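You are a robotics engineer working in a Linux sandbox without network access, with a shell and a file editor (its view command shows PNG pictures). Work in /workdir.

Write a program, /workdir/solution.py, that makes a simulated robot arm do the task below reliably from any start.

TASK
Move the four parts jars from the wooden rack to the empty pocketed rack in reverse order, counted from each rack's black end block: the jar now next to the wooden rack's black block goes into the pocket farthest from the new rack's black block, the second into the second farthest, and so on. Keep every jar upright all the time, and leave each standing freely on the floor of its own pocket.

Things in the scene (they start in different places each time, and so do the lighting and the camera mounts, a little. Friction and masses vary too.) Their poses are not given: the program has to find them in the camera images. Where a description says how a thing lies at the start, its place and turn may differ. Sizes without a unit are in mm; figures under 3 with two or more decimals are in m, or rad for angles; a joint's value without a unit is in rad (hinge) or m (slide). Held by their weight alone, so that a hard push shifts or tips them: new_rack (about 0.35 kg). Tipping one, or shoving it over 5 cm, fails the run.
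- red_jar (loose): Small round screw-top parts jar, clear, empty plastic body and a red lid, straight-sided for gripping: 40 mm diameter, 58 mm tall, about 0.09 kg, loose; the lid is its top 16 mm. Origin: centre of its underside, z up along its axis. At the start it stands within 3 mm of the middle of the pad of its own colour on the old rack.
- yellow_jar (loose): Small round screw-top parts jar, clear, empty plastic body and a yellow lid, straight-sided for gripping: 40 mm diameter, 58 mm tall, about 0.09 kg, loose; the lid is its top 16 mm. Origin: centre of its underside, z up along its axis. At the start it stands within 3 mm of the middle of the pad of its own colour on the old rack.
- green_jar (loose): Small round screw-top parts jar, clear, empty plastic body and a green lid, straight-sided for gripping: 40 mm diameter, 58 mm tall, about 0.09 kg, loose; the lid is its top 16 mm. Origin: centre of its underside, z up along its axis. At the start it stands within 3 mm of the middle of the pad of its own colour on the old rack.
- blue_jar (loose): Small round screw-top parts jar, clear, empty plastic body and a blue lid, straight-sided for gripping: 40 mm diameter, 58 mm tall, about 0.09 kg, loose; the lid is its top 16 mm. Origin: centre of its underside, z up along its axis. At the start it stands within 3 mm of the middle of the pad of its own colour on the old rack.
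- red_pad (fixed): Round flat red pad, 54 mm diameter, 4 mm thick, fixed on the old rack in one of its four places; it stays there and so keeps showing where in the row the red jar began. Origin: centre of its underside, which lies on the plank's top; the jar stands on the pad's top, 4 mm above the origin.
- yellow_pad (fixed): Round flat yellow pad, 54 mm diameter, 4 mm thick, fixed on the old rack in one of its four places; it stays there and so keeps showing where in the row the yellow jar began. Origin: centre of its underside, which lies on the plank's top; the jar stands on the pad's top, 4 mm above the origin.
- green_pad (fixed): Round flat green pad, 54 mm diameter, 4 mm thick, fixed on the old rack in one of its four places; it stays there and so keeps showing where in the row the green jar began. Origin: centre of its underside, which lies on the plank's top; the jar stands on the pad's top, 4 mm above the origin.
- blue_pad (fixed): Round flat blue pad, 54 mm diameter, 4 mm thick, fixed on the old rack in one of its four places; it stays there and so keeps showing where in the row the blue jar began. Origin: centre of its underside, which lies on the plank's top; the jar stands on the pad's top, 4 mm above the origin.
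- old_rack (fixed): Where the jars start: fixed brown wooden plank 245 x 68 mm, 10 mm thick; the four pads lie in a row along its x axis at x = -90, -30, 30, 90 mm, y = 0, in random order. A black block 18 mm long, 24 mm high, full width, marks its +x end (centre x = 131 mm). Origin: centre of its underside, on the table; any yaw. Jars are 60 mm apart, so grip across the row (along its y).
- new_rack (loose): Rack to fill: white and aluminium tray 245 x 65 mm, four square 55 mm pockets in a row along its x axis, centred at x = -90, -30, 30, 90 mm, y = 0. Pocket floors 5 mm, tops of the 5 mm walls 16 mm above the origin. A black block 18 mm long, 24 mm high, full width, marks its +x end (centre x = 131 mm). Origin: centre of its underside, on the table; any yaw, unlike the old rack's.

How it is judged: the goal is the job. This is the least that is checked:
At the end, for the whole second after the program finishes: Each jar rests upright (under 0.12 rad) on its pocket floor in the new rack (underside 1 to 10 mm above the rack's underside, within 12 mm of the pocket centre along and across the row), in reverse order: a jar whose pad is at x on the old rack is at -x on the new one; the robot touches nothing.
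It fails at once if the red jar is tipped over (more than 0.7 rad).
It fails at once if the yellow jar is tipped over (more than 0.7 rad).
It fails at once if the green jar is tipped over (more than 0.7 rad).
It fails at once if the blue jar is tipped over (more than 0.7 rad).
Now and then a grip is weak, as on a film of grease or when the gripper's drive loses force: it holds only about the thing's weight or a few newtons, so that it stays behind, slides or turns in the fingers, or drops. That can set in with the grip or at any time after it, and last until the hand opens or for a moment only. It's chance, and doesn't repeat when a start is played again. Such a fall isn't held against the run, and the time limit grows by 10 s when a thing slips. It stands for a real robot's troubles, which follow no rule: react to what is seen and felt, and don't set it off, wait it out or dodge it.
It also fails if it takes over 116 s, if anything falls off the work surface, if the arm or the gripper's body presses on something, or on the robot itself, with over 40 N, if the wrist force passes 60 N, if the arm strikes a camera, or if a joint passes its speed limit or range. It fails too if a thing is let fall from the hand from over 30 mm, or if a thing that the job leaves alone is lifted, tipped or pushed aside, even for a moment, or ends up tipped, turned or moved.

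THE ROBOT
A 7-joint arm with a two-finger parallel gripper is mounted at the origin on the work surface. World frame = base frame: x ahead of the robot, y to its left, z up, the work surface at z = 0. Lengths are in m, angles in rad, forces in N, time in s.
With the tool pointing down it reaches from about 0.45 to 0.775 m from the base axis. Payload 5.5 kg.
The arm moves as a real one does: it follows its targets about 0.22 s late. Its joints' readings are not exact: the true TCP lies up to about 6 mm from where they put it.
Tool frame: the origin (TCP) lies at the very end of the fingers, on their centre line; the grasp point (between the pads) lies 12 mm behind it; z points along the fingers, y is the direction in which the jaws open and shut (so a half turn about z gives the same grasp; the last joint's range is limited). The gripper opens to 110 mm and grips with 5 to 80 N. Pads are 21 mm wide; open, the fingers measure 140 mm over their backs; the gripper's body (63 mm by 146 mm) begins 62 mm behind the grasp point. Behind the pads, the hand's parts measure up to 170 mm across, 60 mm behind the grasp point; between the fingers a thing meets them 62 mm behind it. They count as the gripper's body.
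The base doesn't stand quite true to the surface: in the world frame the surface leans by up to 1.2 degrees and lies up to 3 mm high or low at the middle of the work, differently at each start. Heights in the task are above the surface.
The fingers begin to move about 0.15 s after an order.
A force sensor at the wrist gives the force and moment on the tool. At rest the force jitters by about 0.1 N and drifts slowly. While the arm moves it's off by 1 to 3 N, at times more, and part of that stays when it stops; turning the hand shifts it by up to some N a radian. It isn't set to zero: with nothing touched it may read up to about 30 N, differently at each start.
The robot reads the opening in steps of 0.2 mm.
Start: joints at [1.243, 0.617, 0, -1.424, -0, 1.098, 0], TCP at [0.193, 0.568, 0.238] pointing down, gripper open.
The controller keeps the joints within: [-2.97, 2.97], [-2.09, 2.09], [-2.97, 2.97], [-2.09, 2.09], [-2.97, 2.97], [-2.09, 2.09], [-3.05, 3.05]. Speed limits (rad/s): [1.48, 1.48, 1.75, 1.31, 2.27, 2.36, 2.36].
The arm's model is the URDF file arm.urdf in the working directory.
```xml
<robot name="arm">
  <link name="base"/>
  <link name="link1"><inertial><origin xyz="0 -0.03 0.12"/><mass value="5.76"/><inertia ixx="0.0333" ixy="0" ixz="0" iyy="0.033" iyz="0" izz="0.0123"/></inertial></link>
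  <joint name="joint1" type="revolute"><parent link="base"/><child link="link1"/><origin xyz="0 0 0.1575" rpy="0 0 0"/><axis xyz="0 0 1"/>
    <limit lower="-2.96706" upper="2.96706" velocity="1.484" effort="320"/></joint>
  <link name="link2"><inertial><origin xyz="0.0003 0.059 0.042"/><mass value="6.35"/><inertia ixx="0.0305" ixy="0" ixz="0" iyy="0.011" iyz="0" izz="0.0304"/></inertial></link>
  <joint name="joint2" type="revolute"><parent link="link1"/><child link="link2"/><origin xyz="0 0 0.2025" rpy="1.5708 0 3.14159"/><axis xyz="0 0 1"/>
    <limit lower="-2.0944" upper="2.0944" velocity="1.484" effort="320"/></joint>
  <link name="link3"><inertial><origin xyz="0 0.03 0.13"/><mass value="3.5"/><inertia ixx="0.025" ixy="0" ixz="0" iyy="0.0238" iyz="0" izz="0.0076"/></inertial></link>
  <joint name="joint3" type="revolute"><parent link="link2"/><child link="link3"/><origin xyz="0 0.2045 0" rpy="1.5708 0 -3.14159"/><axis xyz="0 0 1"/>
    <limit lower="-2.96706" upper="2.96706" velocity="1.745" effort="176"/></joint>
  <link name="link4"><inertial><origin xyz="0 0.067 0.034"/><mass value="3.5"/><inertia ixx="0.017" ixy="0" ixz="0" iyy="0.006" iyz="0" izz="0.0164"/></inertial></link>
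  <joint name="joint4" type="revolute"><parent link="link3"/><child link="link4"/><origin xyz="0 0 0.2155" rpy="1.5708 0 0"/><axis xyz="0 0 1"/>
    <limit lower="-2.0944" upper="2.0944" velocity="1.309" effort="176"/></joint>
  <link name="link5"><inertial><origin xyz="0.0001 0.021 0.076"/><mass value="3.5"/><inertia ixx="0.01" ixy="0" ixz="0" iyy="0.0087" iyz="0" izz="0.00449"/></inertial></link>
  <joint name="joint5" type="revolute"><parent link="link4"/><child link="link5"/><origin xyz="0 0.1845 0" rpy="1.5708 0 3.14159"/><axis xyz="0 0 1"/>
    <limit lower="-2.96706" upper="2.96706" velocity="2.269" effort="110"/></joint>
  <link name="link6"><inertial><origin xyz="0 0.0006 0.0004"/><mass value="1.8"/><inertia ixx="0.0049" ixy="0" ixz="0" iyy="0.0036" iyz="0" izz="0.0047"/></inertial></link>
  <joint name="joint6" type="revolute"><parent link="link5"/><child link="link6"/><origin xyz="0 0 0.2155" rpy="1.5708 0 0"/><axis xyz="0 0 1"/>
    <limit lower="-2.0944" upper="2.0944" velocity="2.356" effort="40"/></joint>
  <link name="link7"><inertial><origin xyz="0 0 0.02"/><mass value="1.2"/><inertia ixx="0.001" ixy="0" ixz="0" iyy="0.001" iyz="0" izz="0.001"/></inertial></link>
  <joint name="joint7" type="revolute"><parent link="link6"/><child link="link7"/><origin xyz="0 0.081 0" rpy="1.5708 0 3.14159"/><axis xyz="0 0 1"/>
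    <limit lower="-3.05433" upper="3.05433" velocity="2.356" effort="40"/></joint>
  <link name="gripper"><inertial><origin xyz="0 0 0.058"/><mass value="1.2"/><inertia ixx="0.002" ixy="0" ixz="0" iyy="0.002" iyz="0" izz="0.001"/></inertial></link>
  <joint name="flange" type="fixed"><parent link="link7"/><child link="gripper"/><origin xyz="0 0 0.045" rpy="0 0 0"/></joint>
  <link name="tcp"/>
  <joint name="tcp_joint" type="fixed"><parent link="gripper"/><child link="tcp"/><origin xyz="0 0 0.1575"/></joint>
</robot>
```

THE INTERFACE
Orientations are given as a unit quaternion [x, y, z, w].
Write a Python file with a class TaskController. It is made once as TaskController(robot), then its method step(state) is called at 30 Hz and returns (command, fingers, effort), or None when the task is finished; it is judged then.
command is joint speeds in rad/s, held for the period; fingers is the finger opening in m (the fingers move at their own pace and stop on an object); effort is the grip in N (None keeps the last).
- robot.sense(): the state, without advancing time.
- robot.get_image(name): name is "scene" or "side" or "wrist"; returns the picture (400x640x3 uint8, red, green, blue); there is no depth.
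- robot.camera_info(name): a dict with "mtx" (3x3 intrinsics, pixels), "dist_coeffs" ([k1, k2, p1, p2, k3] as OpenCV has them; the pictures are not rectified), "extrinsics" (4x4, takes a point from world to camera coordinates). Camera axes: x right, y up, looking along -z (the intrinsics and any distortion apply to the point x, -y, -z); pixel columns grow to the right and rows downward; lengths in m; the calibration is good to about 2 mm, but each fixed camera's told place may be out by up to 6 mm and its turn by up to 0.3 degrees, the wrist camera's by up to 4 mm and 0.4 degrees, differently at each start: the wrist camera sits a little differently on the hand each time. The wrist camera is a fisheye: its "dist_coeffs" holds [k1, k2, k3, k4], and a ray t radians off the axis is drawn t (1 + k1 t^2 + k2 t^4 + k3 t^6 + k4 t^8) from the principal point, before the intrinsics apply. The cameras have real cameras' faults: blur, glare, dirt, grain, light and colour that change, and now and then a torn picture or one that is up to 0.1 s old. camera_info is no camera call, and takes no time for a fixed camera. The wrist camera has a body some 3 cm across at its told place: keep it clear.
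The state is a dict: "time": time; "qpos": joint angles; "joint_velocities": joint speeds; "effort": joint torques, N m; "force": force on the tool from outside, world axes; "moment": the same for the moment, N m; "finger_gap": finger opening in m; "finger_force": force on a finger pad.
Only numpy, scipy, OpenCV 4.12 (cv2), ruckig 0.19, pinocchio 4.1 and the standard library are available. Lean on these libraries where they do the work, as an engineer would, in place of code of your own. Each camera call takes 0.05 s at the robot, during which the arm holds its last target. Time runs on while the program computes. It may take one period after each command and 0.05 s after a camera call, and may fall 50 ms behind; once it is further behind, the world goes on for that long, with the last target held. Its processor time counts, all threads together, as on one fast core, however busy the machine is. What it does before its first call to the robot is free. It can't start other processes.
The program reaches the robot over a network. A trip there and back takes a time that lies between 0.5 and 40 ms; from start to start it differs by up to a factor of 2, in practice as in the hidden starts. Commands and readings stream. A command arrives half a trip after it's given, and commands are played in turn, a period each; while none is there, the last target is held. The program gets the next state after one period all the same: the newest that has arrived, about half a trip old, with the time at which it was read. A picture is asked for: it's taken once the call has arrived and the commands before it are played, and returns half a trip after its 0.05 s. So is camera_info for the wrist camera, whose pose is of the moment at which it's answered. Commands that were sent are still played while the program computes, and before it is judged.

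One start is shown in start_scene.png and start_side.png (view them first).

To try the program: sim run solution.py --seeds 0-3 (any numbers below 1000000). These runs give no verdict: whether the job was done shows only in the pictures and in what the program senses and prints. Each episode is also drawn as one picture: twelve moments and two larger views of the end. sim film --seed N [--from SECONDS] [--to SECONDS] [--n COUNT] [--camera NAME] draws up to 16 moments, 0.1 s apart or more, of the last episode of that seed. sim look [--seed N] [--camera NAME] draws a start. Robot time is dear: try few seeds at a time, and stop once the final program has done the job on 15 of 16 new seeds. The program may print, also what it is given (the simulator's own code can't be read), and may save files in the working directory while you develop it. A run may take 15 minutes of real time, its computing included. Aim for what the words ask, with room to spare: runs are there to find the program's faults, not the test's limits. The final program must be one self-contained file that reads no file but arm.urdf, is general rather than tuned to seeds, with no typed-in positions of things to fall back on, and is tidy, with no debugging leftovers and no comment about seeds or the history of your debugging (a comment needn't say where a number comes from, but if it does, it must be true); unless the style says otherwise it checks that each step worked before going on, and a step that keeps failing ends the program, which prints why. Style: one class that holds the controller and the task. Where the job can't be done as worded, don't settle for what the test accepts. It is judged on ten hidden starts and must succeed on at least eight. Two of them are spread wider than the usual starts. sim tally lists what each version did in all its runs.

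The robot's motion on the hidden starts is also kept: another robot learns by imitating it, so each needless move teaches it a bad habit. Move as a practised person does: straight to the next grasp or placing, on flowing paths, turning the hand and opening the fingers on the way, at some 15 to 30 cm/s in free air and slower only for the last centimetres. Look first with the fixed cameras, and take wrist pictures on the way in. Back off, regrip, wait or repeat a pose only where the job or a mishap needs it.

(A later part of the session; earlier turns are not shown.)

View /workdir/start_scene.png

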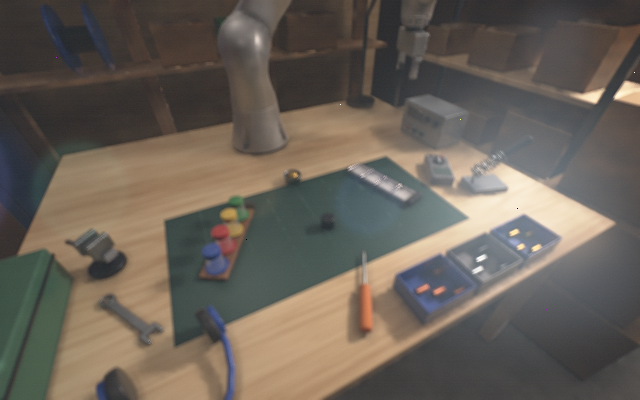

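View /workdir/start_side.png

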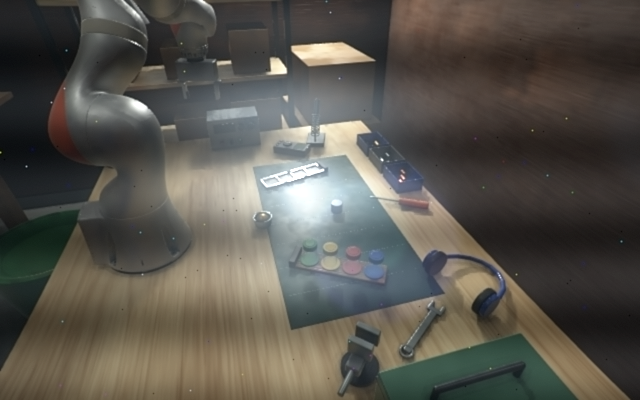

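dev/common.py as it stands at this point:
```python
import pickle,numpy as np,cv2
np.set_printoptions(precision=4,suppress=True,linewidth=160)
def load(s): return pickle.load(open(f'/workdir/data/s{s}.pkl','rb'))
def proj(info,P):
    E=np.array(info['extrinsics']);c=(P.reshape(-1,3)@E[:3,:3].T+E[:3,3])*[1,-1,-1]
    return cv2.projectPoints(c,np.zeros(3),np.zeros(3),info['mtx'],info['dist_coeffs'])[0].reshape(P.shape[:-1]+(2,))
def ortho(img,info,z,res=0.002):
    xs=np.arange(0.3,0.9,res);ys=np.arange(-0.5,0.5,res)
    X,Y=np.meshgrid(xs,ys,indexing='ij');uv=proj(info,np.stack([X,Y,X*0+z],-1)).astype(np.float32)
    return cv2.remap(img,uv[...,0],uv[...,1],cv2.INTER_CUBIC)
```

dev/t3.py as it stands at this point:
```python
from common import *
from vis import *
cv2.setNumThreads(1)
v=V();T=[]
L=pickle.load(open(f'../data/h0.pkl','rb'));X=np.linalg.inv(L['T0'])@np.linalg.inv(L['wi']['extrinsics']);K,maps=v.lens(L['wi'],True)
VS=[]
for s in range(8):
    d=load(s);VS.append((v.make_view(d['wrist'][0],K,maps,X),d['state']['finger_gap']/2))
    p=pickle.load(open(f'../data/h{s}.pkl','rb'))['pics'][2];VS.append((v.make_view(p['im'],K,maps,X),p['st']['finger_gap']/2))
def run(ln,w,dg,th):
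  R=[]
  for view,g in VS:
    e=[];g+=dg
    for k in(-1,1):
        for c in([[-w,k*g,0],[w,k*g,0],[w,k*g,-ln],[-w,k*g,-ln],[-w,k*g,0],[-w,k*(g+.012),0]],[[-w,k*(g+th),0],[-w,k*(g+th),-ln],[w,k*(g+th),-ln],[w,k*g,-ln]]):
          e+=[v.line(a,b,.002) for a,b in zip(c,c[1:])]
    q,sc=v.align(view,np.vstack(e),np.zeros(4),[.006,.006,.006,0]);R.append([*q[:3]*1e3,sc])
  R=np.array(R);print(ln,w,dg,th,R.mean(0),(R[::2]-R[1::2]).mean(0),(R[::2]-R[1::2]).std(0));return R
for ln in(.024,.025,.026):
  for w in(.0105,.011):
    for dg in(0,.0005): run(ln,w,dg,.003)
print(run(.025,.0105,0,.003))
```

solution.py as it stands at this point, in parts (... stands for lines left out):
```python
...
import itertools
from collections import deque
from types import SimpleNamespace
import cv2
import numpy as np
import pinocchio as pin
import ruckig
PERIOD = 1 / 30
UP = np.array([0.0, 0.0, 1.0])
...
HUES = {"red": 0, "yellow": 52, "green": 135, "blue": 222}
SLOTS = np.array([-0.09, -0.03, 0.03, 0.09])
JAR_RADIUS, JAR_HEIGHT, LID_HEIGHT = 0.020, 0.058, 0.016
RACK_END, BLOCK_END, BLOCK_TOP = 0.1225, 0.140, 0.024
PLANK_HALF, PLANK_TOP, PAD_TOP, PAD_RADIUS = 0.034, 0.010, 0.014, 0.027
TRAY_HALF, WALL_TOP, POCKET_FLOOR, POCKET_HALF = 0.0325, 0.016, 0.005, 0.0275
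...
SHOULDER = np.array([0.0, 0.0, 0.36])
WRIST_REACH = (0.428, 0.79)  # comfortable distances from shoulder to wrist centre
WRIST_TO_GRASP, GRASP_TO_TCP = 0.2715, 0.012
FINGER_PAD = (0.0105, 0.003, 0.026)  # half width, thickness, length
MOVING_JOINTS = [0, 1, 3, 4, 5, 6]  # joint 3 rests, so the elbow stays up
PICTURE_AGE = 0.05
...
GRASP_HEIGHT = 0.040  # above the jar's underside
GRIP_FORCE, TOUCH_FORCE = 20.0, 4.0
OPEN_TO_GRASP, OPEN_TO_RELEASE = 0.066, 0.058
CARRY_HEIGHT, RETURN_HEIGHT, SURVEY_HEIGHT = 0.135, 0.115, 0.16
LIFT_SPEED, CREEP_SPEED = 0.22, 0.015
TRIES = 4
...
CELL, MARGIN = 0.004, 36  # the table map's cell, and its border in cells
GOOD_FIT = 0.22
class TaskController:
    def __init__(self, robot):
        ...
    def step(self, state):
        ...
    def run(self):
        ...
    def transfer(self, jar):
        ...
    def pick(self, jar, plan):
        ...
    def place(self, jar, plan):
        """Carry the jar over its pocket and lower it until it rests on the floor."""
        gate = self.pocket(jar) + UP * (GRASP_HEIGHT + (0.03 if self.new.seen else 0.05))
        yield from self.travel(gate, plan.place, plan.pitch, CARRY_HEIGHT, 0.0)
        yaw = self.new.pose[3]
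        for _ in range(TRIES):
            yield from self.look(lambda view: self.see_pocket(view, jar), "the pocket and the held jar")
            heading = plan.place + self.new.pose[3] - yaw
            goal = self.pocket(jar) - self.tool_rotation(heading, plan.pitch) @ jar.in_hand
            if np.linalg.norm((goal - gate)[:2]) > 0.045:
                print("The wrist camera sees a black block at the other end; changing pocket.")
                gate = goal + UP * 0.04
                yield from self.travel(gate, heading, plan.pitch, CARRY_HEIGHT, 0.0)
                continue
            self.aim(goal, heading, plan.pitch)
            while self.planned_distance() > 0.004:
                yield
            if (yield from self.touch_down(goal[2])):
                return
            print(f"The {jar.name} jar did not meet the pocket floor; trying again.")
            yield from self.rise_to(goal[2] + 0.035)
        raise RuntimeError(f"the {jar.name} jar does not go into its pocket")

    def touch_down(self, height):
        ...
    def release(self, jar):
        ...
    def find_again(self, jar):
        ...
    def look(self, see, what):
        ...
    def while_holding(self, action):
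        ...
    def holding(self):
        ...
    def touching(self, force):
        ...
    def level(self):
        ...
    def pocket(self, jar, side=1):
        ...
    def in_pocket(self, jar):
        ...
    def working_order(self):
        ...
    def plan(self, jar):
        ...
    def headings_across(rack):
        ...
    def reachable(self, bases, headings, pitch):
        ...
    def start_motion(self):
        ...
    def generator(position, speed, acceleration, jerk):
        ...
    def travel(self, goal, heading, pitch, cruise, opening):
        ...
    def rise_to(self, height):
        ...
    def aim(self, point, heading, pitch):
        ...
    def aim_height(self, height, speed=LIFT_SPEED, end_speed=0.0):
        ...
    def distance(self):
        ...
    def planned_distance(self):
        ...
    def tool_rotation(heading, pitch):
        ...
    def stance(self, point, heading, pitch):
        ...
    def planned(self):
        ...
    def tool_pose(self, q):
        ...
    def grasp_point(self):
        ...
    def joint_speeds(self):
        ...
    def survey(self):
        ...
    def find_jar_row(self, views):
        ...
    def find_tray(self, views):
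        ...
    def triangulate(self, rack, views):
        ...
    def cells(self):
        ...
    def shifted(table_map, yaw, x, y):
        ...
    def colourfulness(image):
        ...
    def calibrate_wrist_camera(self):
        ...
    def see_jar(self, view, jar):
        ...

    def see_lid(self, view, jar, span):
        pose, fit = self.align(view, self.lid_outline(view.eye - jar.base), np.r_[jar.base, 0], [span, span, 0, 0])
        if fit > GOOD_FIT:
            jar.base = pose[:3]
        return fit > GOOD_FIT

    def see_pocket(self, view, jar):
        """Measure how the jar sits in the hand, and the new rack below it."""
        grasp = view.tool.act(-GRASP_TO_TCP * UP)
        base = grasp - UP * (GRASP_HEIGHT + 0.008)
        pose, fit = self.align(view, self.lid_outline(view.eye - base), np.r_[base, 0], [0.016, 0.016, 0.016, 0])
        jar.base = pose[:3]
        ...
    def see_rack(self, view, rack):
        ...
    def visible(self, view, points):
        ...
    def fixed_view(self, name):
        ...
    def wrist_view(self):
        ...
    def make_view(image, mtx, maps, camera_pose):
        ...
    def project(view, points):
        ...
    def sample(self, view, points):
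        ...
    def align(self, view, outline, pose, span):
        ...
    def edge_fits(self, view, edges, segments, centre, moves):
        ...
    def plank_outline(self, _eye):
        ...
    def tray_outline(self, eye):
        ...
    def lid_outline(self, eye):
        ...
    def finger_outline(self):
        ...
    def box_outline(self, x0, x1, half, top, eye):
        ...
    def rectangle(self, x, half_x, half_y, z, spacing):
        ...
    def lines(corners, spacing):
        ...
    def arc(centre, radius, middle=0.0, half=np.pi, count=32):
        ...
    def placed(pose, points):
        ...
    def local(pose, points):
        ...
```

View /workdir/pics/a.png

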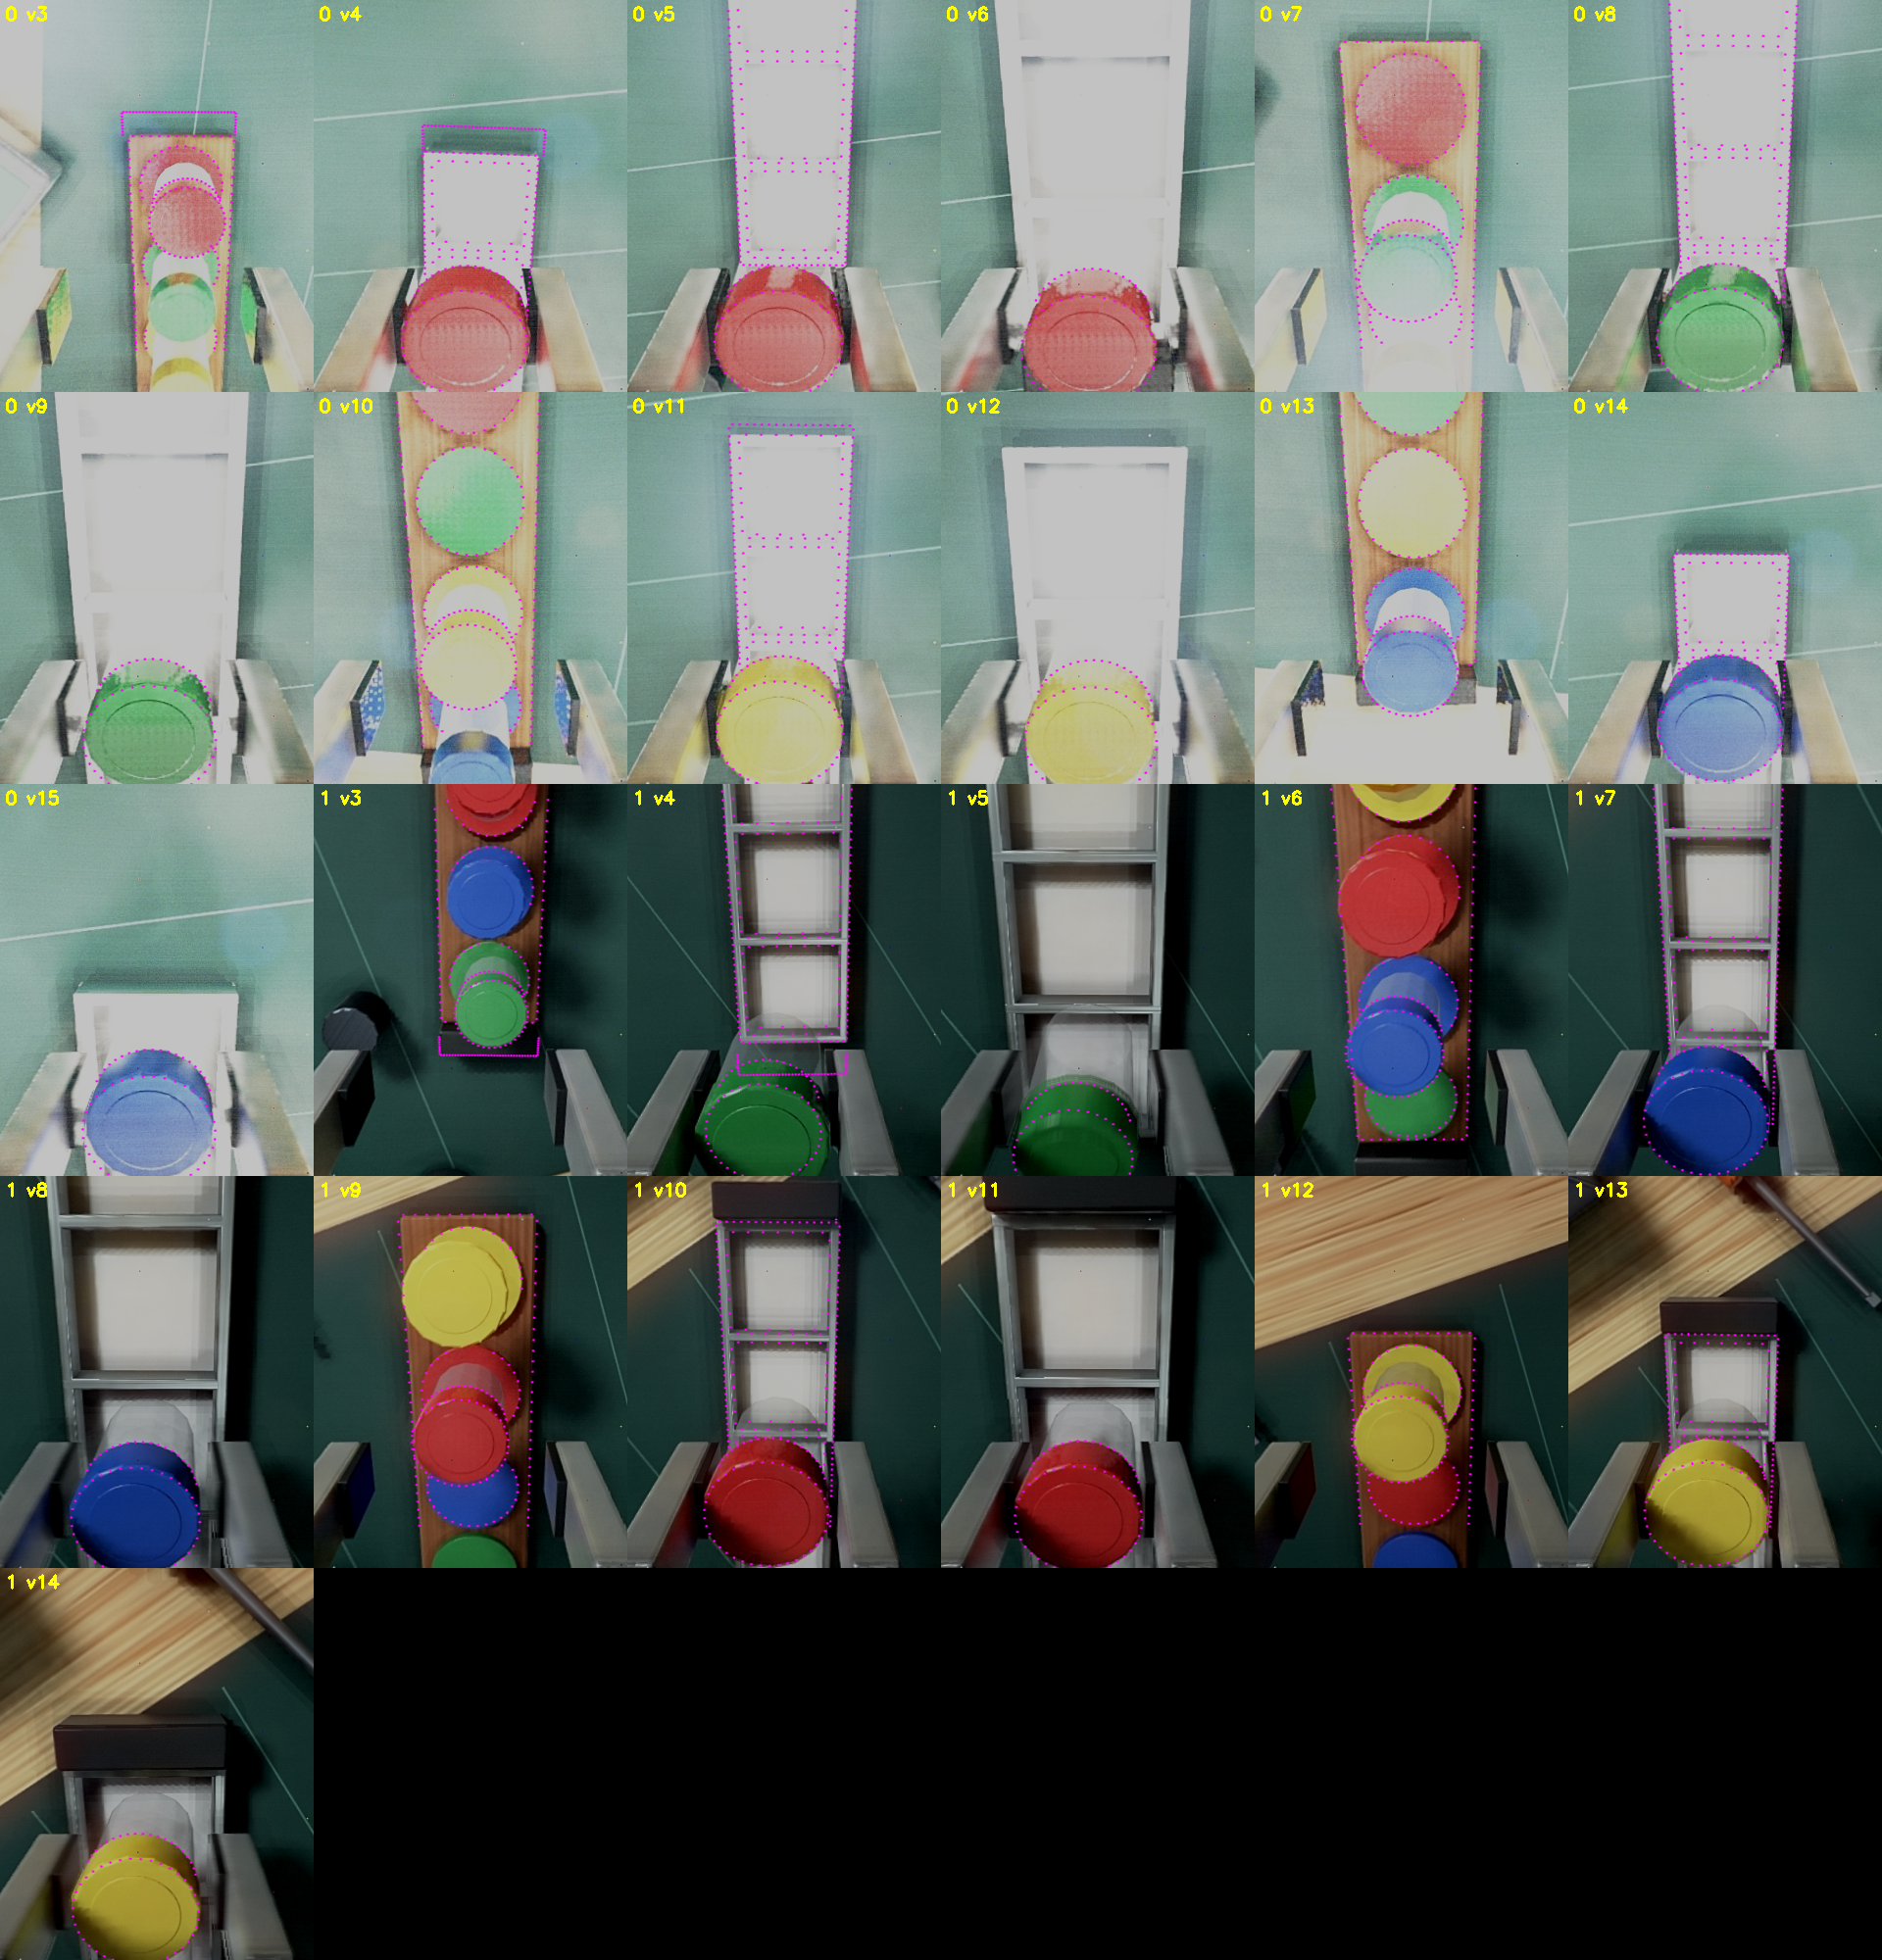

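```bash
cd /workdir/dev; cat > tr.py <<'E'
from common import *
import sys
L=pickle.load(open(f'/workdir/data/r{sys.argv[1]}.pkl','rb'));np.set_printoptions(precision=1)
for st,p in zip(L['st'],L['pl']):
    if float(sys.argv[2])<st['time']<float(sys.argv[3]): print('%.2f'%st['time'],p*1e3,st['force'],'%.1f %.1f'%(st['finger_gap']*1e3,st['finger_force']))
E
python tr.py 1 11.5 12.4; echo; python tr.py 1 14.2 15.6; python - <<'E'
from common import *
for s in(0,1):
    L=pickle.load(open(f'/workdir/data/r{s}.pkl','rb'));F=np.array([x['force'] for x in L['st']]);F-=np.median(F,0)
    print([(round(x['time'],2),int(f[2])) for x,f in zip(L['st'],F) if np.linalg.norm(f)>8])
E
```

```text
11.52 [ 585.5 -100.4   54.7  584.7 -102.2   71.7   66. ] [-1.  -7.1 -2.7] 66.0 0.0
11.55 [ 585.5 -100.4   53.4  584.9 -101.8   69.9   66. ] [-1.3 -6.9 -2.1] 66.0 0.0
11.58 [ 585.5 -100.4   52.8  585.1 -101.5   67.8   66. ] [-1.4 -6.6 -2.9] 66.0 0.0
11.62 [ 585.5 -100.4   52.6  585.2 -101.3   65.6   66. ] [-2.  -7.  -3.4] 66.0 0.0
11.65 [ 585.5 -100.4   52.6  585.2 -101.    63.3   66. ] [-1.4 -7.4 -3.6] 66.0 0.0
11.68 [ 585.5 -100.4   52.6  585.3 -100.9   61.2   66. ] [-1.8 -7.4 -4.1] 66.0 0.0
11.72 [ 585.5 -100.4   52.6  585.3 -100.8   59.4   66. ] [-1.3 -7.5 -3.8] 66.0 0.0
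11.75 [ 585.5 -100.4   52.6  585.3 -100.7   57.9    0. ] [-1.2 -6.9 -3.9] 66.0 0.0
11.78 [ 585.5 -100.4   52.6  585.4 -100.6   56.6    0. ] [-1.2 -6.8 -4.1] 66.0 0.0
11.82 [ 585.5 -100.4   52.6  585.4 -100.6   55.7    0. ] [-1.4 -6.8 -3.7] 66.0 0.0
11.85 [ 585.5 -100.4   52.6  585.4 -100.5   54.9    0. ] [-1.6 -7.2 -3.2] 66.0 0.0
11.88 [ 585.5 -100.4   52.6  585.4 -100.5   54.4    0. ] [-1.5 -6.9 -3.4] 66.0 0.0
11.92 [ 585.5 -100.4   52.6  585.4 -100.5   53.9    0. ] [-1.4 -6.9 -3.4] 65.4 0.0
11.95 [ 585.5 -100.4   52.6  585.4 -100.5   53.6    0. ] [-1.2 -7.2 -3.3] 59.2 0.0
11.98 [ 585.5 -100.4   52.6  585.4 -100.5   53.3    0. ] [-1.1 -7.3 -3.4] 48.9 0.0
12.02 [ 585.5 -100.4   52.7  585.5 -100.4   53.2    0. ] [-1.8 -6.1  3.2] 39.7 20.0
12.05 [ 585.5 -100.4   53.   585.5 -100.4   53.1    0. ] [-3.9 -6.5  6.7] 39.7 20.0
12.08 [ 585.5 -100.4   53.9  585.5 -100.4   53.1    0. ] [-4.6 -6.3  8.8] 39.7 20.0
12.12 [ 585.5 -100.4   55.8  585.5 -100.4   53.1    0. ] [-5.2 -6.2 10.2] 39.7 20.0
12.15 [ 585.5 -100.4   58.6  585.5 -100.4   53.1    0. ] [-5.  -6.2  8.9] 39.7 20.0
12.18 [ 585.5 -100.4   62.4  585.5 -100.4   53.2    0. ] [-2.7 -6.8  2.2] 39.7 20.0
12.22 [ 585.5 -100.4   67.2  585.5 -100.4   53.3    0. ] [-1.2 -7.  -4.9] 39.7 20.0
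12.25 [ 585.5 -100.4   73.   585.4 -100.4   53.8    0. ] [-1.4 -6.9 -5.3] 39.7 20.0
12.28 [ 585.5 -100.4   79.6  585.4 -100.4   54.8    0. ] [-1.4 -7.  -5.6] 39.7 20.0
12.32 [ 585.5 -100.4   86.7  585.3 -100.4   56.4    0. ] [-1.3 -7.3 -6. ] 39.7 20.0
12.35 [ 585.5 -100.4   94.   585.3 -100.4   58.6    0. ] [-1.  -7.1 -6.2] 39.7 20.0
12.38 [ 585.6 -100.2  101.3  585.3 -100.4   61.6    0. ] [-1.2 -7.  -6.4] 39.7 20.0

14.22 [605.5 117.9  49.5 604.8 118.3  71.8   0. ] [-1.5 -6.9 -3.8] 39.7 20.0
14.25 [605.5 117.9  48.7 605.  118.2  68.4   0. ] [-1.6 -7.1 -3.3] 39.7 20.0
14.28 [605.5 117.9  48.2 605.1 118.1  65.2   0. ] [-2.  -6.6 -4.3] 39.7 20.0
14.32 [605.5 117.9  47.9 605.2 118.1  62.1   0. ] [-1.7 -6.4 -4.7] 39.7 20.0
14.35 [605.5 117.9  47.6 605.3 118.   59.3   0. ] [-1.6 -6.7 -4.8] 39.7 20.0
14.38 [605.5 117.9  47.1 605.3 118.   56.9   0. ] [-1.8 -6.7 -4.7] 39.7 20.0
14.42 [605.5 117.9  46.6 605.3 117.9  55.    0. ] [-1.8 -6.5 -5.3] 39.7 20.0
14.45 [605.5 117.9  46.1 605.4 117.9  53.3   0. ] [-2.2 -6.  -5.1] 39.7 20.0
14.48 [605.5 117.9  45.6 605.4 117.9  51.9   0. ] [-2.  -6.2 -5. ] 39.7 20.0
14.52 [605.5 117.9  45.1 605.4 117.9  50.8   0. ] [-1.9 -6.2 -4.7] 39.7 20.0
14.55 [605.5 117.9  44.6 605.4 117.9  49.8   0. ] [-1.7 -6.3 -4.5] 39.7 20.0
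14.58 [605.5 117.9  44.1 605.4 117.9  48.9   0. ] [-1.7 -6.1 -4.5] 39.7 20.0
14.62 [605.5 117.9  43.6 605.5 117.9  48.2   0. ] [-1.5 -6.2 -4.4] 39.7 20.0
14.65 [605.5 117.9  43.1 605.5 117.9  47.4   0. ] [-1.5 -6.6 -4.2] 39.7 20.0
14.68 [605.5 117.9  42.6 605.5 117.9  46.8   0. ] [-1.5 -6.4 -4.3] 39.7 20.0
14.72 [605.5 117.9  42.1 605.5 117.8  46.2   0. ] [-1.5 -6.6 -4.1] 39.7 20.0
14.75 [605.5 117.9  41.6 605.5 117.9  45.6   0. ] [-1.3 -6.6 -4.4] 39.7 20.0
14.78 [605.5 117.9  41.1 605.5 117.9  45.    0. ] [-1.4 -6.7 -4.2] 39.7 20.0
14.82 [605.5 117.9  40.6 605.5 117.8  44.5   0. ] [-1.6 -6.6 -4.3] 39.7 20.0
14.85 [605.5 117.9  40.1 605.5 117.8  44.    0. ] [-1.6 -6.3 -3.9] 39.7 20.0
14.88 [605.5 117.9  39.6 605.5 117.9  43.6  58. ] [-5.6 -5.3 19.9] 39.7 20.0
14.92 [605.5 117.9  39.5 605.7 118.   43.4  58. ] [-8.5 -6.3 32. ] 39.7 20.1
14.95 [605.5 117.9  39.9 605.9 118.   43.2  58. ] [-7.7 -5.7 34.5] 39.7 20.0
14.98 [605.5 117.9  40.8 606.  118.   42.9  58. ] [-9.2 -7.8 38. ] 39.7 20.1
15.02 [605.5 117.9  41.8 606.1 118.   42.6  58. ] [-7.6 -7.5 35.4] 39.7 20.0
15.05 [605.5 117.9  42.8 606.2 118.   42.2  58. ] [ 3.9 -5.7  0.4] 40.3 0.0
15.08 [605.5 117.9  43.5 605.9 117.9  41.4  58. ] [-1.5 -6.9 -3.6] 46.5 0.0
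15.18 [605.5 117.9  44.1 605.5 117.8  41.2  58. ] [-1.6 -6.8 -3.4] 56.3 0.0
15.21 [605.5 117.9  44.8 605.5 117.9  41.5  58. ] [-1.7 -6.9 -3.4] 57.2 0.0
15.24 [605.5 117.9  46.1 605.5 117.8  41.8  58. ] [-1.5 -6.6 -3.5] 57.5 0.0
15.28 [605.5 117.9  48.1 605.5 117.9  42.1  58. ] [-1.7 -6.4 -3.6] 57.8 0.0
15.31 [605.5 117.9  51.1 605.5 117.9  42.6  58. ] [-1.7 -6.4 -3.9] 57.8 0.0
15.34 [605.5 117.9  55.1 605.5 117.8  43.1  58. ] [-1.5 -6.8 -4. ] 58.0 0.0
15.38 [605.5 117.9  60.1 605.5 117.8  43.7  58. ] [-1.1 -7.  -4. ] 58.0 0.0
15.41 [605.5 117.9  66.  605.5 117.8  44.7  58. ] [-1.3 -6.6 -4. ] 58.0 0.0
15.44 [605.5 117.9  72.4 605.5 117.8  46.1  58. ] [-1.4 -6.8 -4.1] 58.0 0.0
15.47 [605.5 117.9  79.2 605.4 117.8  48.   58. ] [-1.5 -7.  -4.5] 58.0 0.0
15.51 [605.5 117.9  85.9 605.4 117.8  50.5  58. ] [-1.3 -6.2 -4.9] 58.0 0.0
15.54 [605.5 117.8  92.4 605.4 117.8  53.7  66. ] [-1.9 -6.5 -5. ] 58.0 0.0
15.57 [605.6 117.6  98.2 605.5 117.8  57.6  66. ] [-2.2 -6.6 -4.9] 58.0 0.0
[(4.02, 8), (4.05, 9), (4.08, 10), (4.12, 9), (9.75, 14), (9.78, 25), (9.82, 35), (9.85, 37), (9.88, 36), (9.92, 34), (13.55, 8), (13.58, 10), (13.62, 11), (13.65, 12), (13.68, 11), (17.32, 21), (17.35, 28), (17.38, 34), (17.42, 37), (17.45, 37), (17.48, 34), (21.44, 11), (21.48, 13), (21.51, 15), (21.54, 17), (21.57, 16), (21.61, 8), (25.68, 17), (25.71, 23), (25.74, 36), (25.77, 36), (25.81, 37), (25.84, 34), (30.13, 13), (30.17, 17), (30.2, 19), (30.23, 21), (30.27, 20), (30.3, 13), (34.83, 16), (34.87, 22), (34.9, 36), (34.93, 36), (34.97, 37), (35.0, 36)]
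[(5.28, 11), (5.31, 14), (5.34, 15), (5.38, 14), (8.89, 17), (8.93, 23), (8.96, 23), (8.99, 24), (12.05, 10), (12.08, 12), (12.12, 13), (12.15, 12), (14.88, 23), (14.92, 35), (14.95, 38), (14.98, 41), (15.02, 39), (18.07, 8), (18.11, 9), (18.14, 10), (18.18, 9), (20.71, 25), (20.74, 35), (20.77, 37), (20.81, 38), (20.84, 37), (23.83, 8), (23.87, 8), (26.32, 22), (26.36, 30), (26.39, 34), (26.43, 38), (26.46, 39)]
```

```bash
cd /workdir; cat > dev/off.py <<'E'
import sys,os;sys.path[:0]=['/workdir','/workdir/dev'];os.chdir('/workdir')
from common import *
import solution as S
from solution import *
c=TaskController(None)
ID=cv2.initUndistortRectifyMap(np.eye(3),np.zeros(5),None,np.eye(3),(640,400),cv2.CV_16SC2)
def run(s): return pickle.load(open(f'/workdir/data/r{s}.pkl','rb'))
def view(L,i): v=L['views'][i];return c.make_view(v['image'],v['mtx'],ID,v['pose'])
E
cat > dev/t4.py <<'E'
from off import *
for s in range(8):
    L=pickle.load(open(f'data/h{s}.pkl','rb'));X=np.linalg.inv(L['T0'])@np.linalg.inv(L['wi']['extrinsics']);K=L['wi']['mtx'];maps=cv2.fisheye.initUndistortRectifyMap(K,L['wi']['dist_coeffs'],np.eye(3),K,(640,400),cv2.CV_16SC2)
    for a,b,k,fn in((0,2,L['o'],c.plank_outline),(3,5,L['n'],c.tray_outline)):
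        pose=np.array([k[0],k[1],0,k[2]]);R=[]
        for i in(b,a):
            p=L['pics'][i];cam=lambda age:c.tool_pose(p['st']['qpos']-age*p['st']['joint_velocities']).homogeneous@X
            v=c.make_view(p['im'],K,maps,cam(.05));c.jars=[];o=fn(c.local(pose,v.eye));o=o[c.visible(v,c.placed(pose,o.mean(1)))]
            pose,f=c.align(v,o,pose,[.026,.026,.012,.07]);R.append(pose)
        P=np.r_[pose[:3],1];vel=(cam(.04)@np.linalg.inv(cam(.05))@P-P)[:2]/.01;d=R[1]-R[0]
        print(s,a,d*1e3,'%.2f speed %.2f age %.3f'%(f,np.linalg.norm(vel),.05+d[:2]@vel/(vel@vel)))
for s,ids in((0,(5,8,11)),(1,(7,10,13))):
    L=run(s)
    for f in L['fits']:
        if f['view'] in ids and f['who']=='see_pocket':
            v=view(L,f['view']);rs=np.arange(.012,.022,.0005)
            print(s,[int(100*c.edge_fits(v,v.fine,c.placed(f['pose'],c.arc(UP*.058,r)),f['pose'][:3],np.zeros((1,4)))[0]) for r in rs])
E
OMP_NUM_THREADS=1 python dev/t4.py
```

```text
0 0 [ 0.1604 -0.6528  2.3077 -7.124 ] 0.33 speed 0.25 age 0.053
0 3 [-0.5588 -2.236   5.7291 -4.6405] 0.32 speed 0.23 age 0.060
1 0 [-1.4015  1.4979  4.388  -9.8137] 0.27 speed 0.29 age 0.045
1 3 [ -1.1989   5.7688  -2.5014 -16.3796] 0.27 speed 0.32 age 0.067
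2 0 [-1.4575  1.1134  5.0541 -5.3676] 0.28 speed 0.28 age 0.044
2 3 [-2.5562 -4.4472 -1.2193  2.9304] 0.43 speed 0.30 age 0.066
3 0 [ -0.6437   5.9312   9.4986 -12.4799] 0.20 speed 0.27 age 0.028
3 3 [ 1.5166  3.8082  2.2961 18.6301] 0.49 speed 0.28 age 0.061
4 0 [ -2.4961   2.6129   3.2251 -14.1771] 0.26 speed 0.28 age 0.038
4 3 [-13.4683   9.9763   2.1887  16.7149] 0.22 speed 0.37 age 0.014
5 0 [ -0.4457  -4.1363   7.2054 -14.2756] 0.35 speed 0.30 age 0.063
5 3 [ 1.9933 -2.6789  1.0364  7.951 ] 0.36 speed 0.30 age 0.039
6 0 [ 0.7021 -5.0352  1.2029 -5.4137] 0.29 speed 0.28 age 0.067
6 3 [ -0.6814  -2.2145   3.7439 -10.5689] 0.48 speed 0.32 age 0.057
7 0 [ -2.8857  -3.4358   5.009  -10.353 ] 0.40 speed 0.23 age 0.069
7 3 [ 0.941  -1.5604  1.6461 -2.9494] 0.54 speed 0.25 age 0.043
0 [-1, 2, 11, 28, 32, 30, 33, 20, 9, 5, 4, 6, 10, 16, 26, 37, 39, 32, 23, 16]
0 [2, 3, 7, 22, 32, 30, 35, 26, 13, 6, 5, 10, 15, 16, 19, 31, 38, 28, 15, 12]
0 [0, 4, 9, 15, 17, 16, 21, 15, 7, 4, 4, 8, 12, 14, 19, 32, 39, 31, 17, 10]
1 [8, 9, 13, 25, 32, 29, 29, 19, 13, 9, 6, 5, 5, 11, 25, 40, 46, 48, 40, 22]
1 [4, 5, 10, 24, 29, 27, 25, 13, 6, 5, 3, 3, 5, 11, 23, 39, 47, 45, 34, 20]
1 [4, 4, 8, 15, 20, 26, 21, 10, 4, 2, 2, 3, 5, 10, 21, 32, 41, 45, 38, 21]
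```

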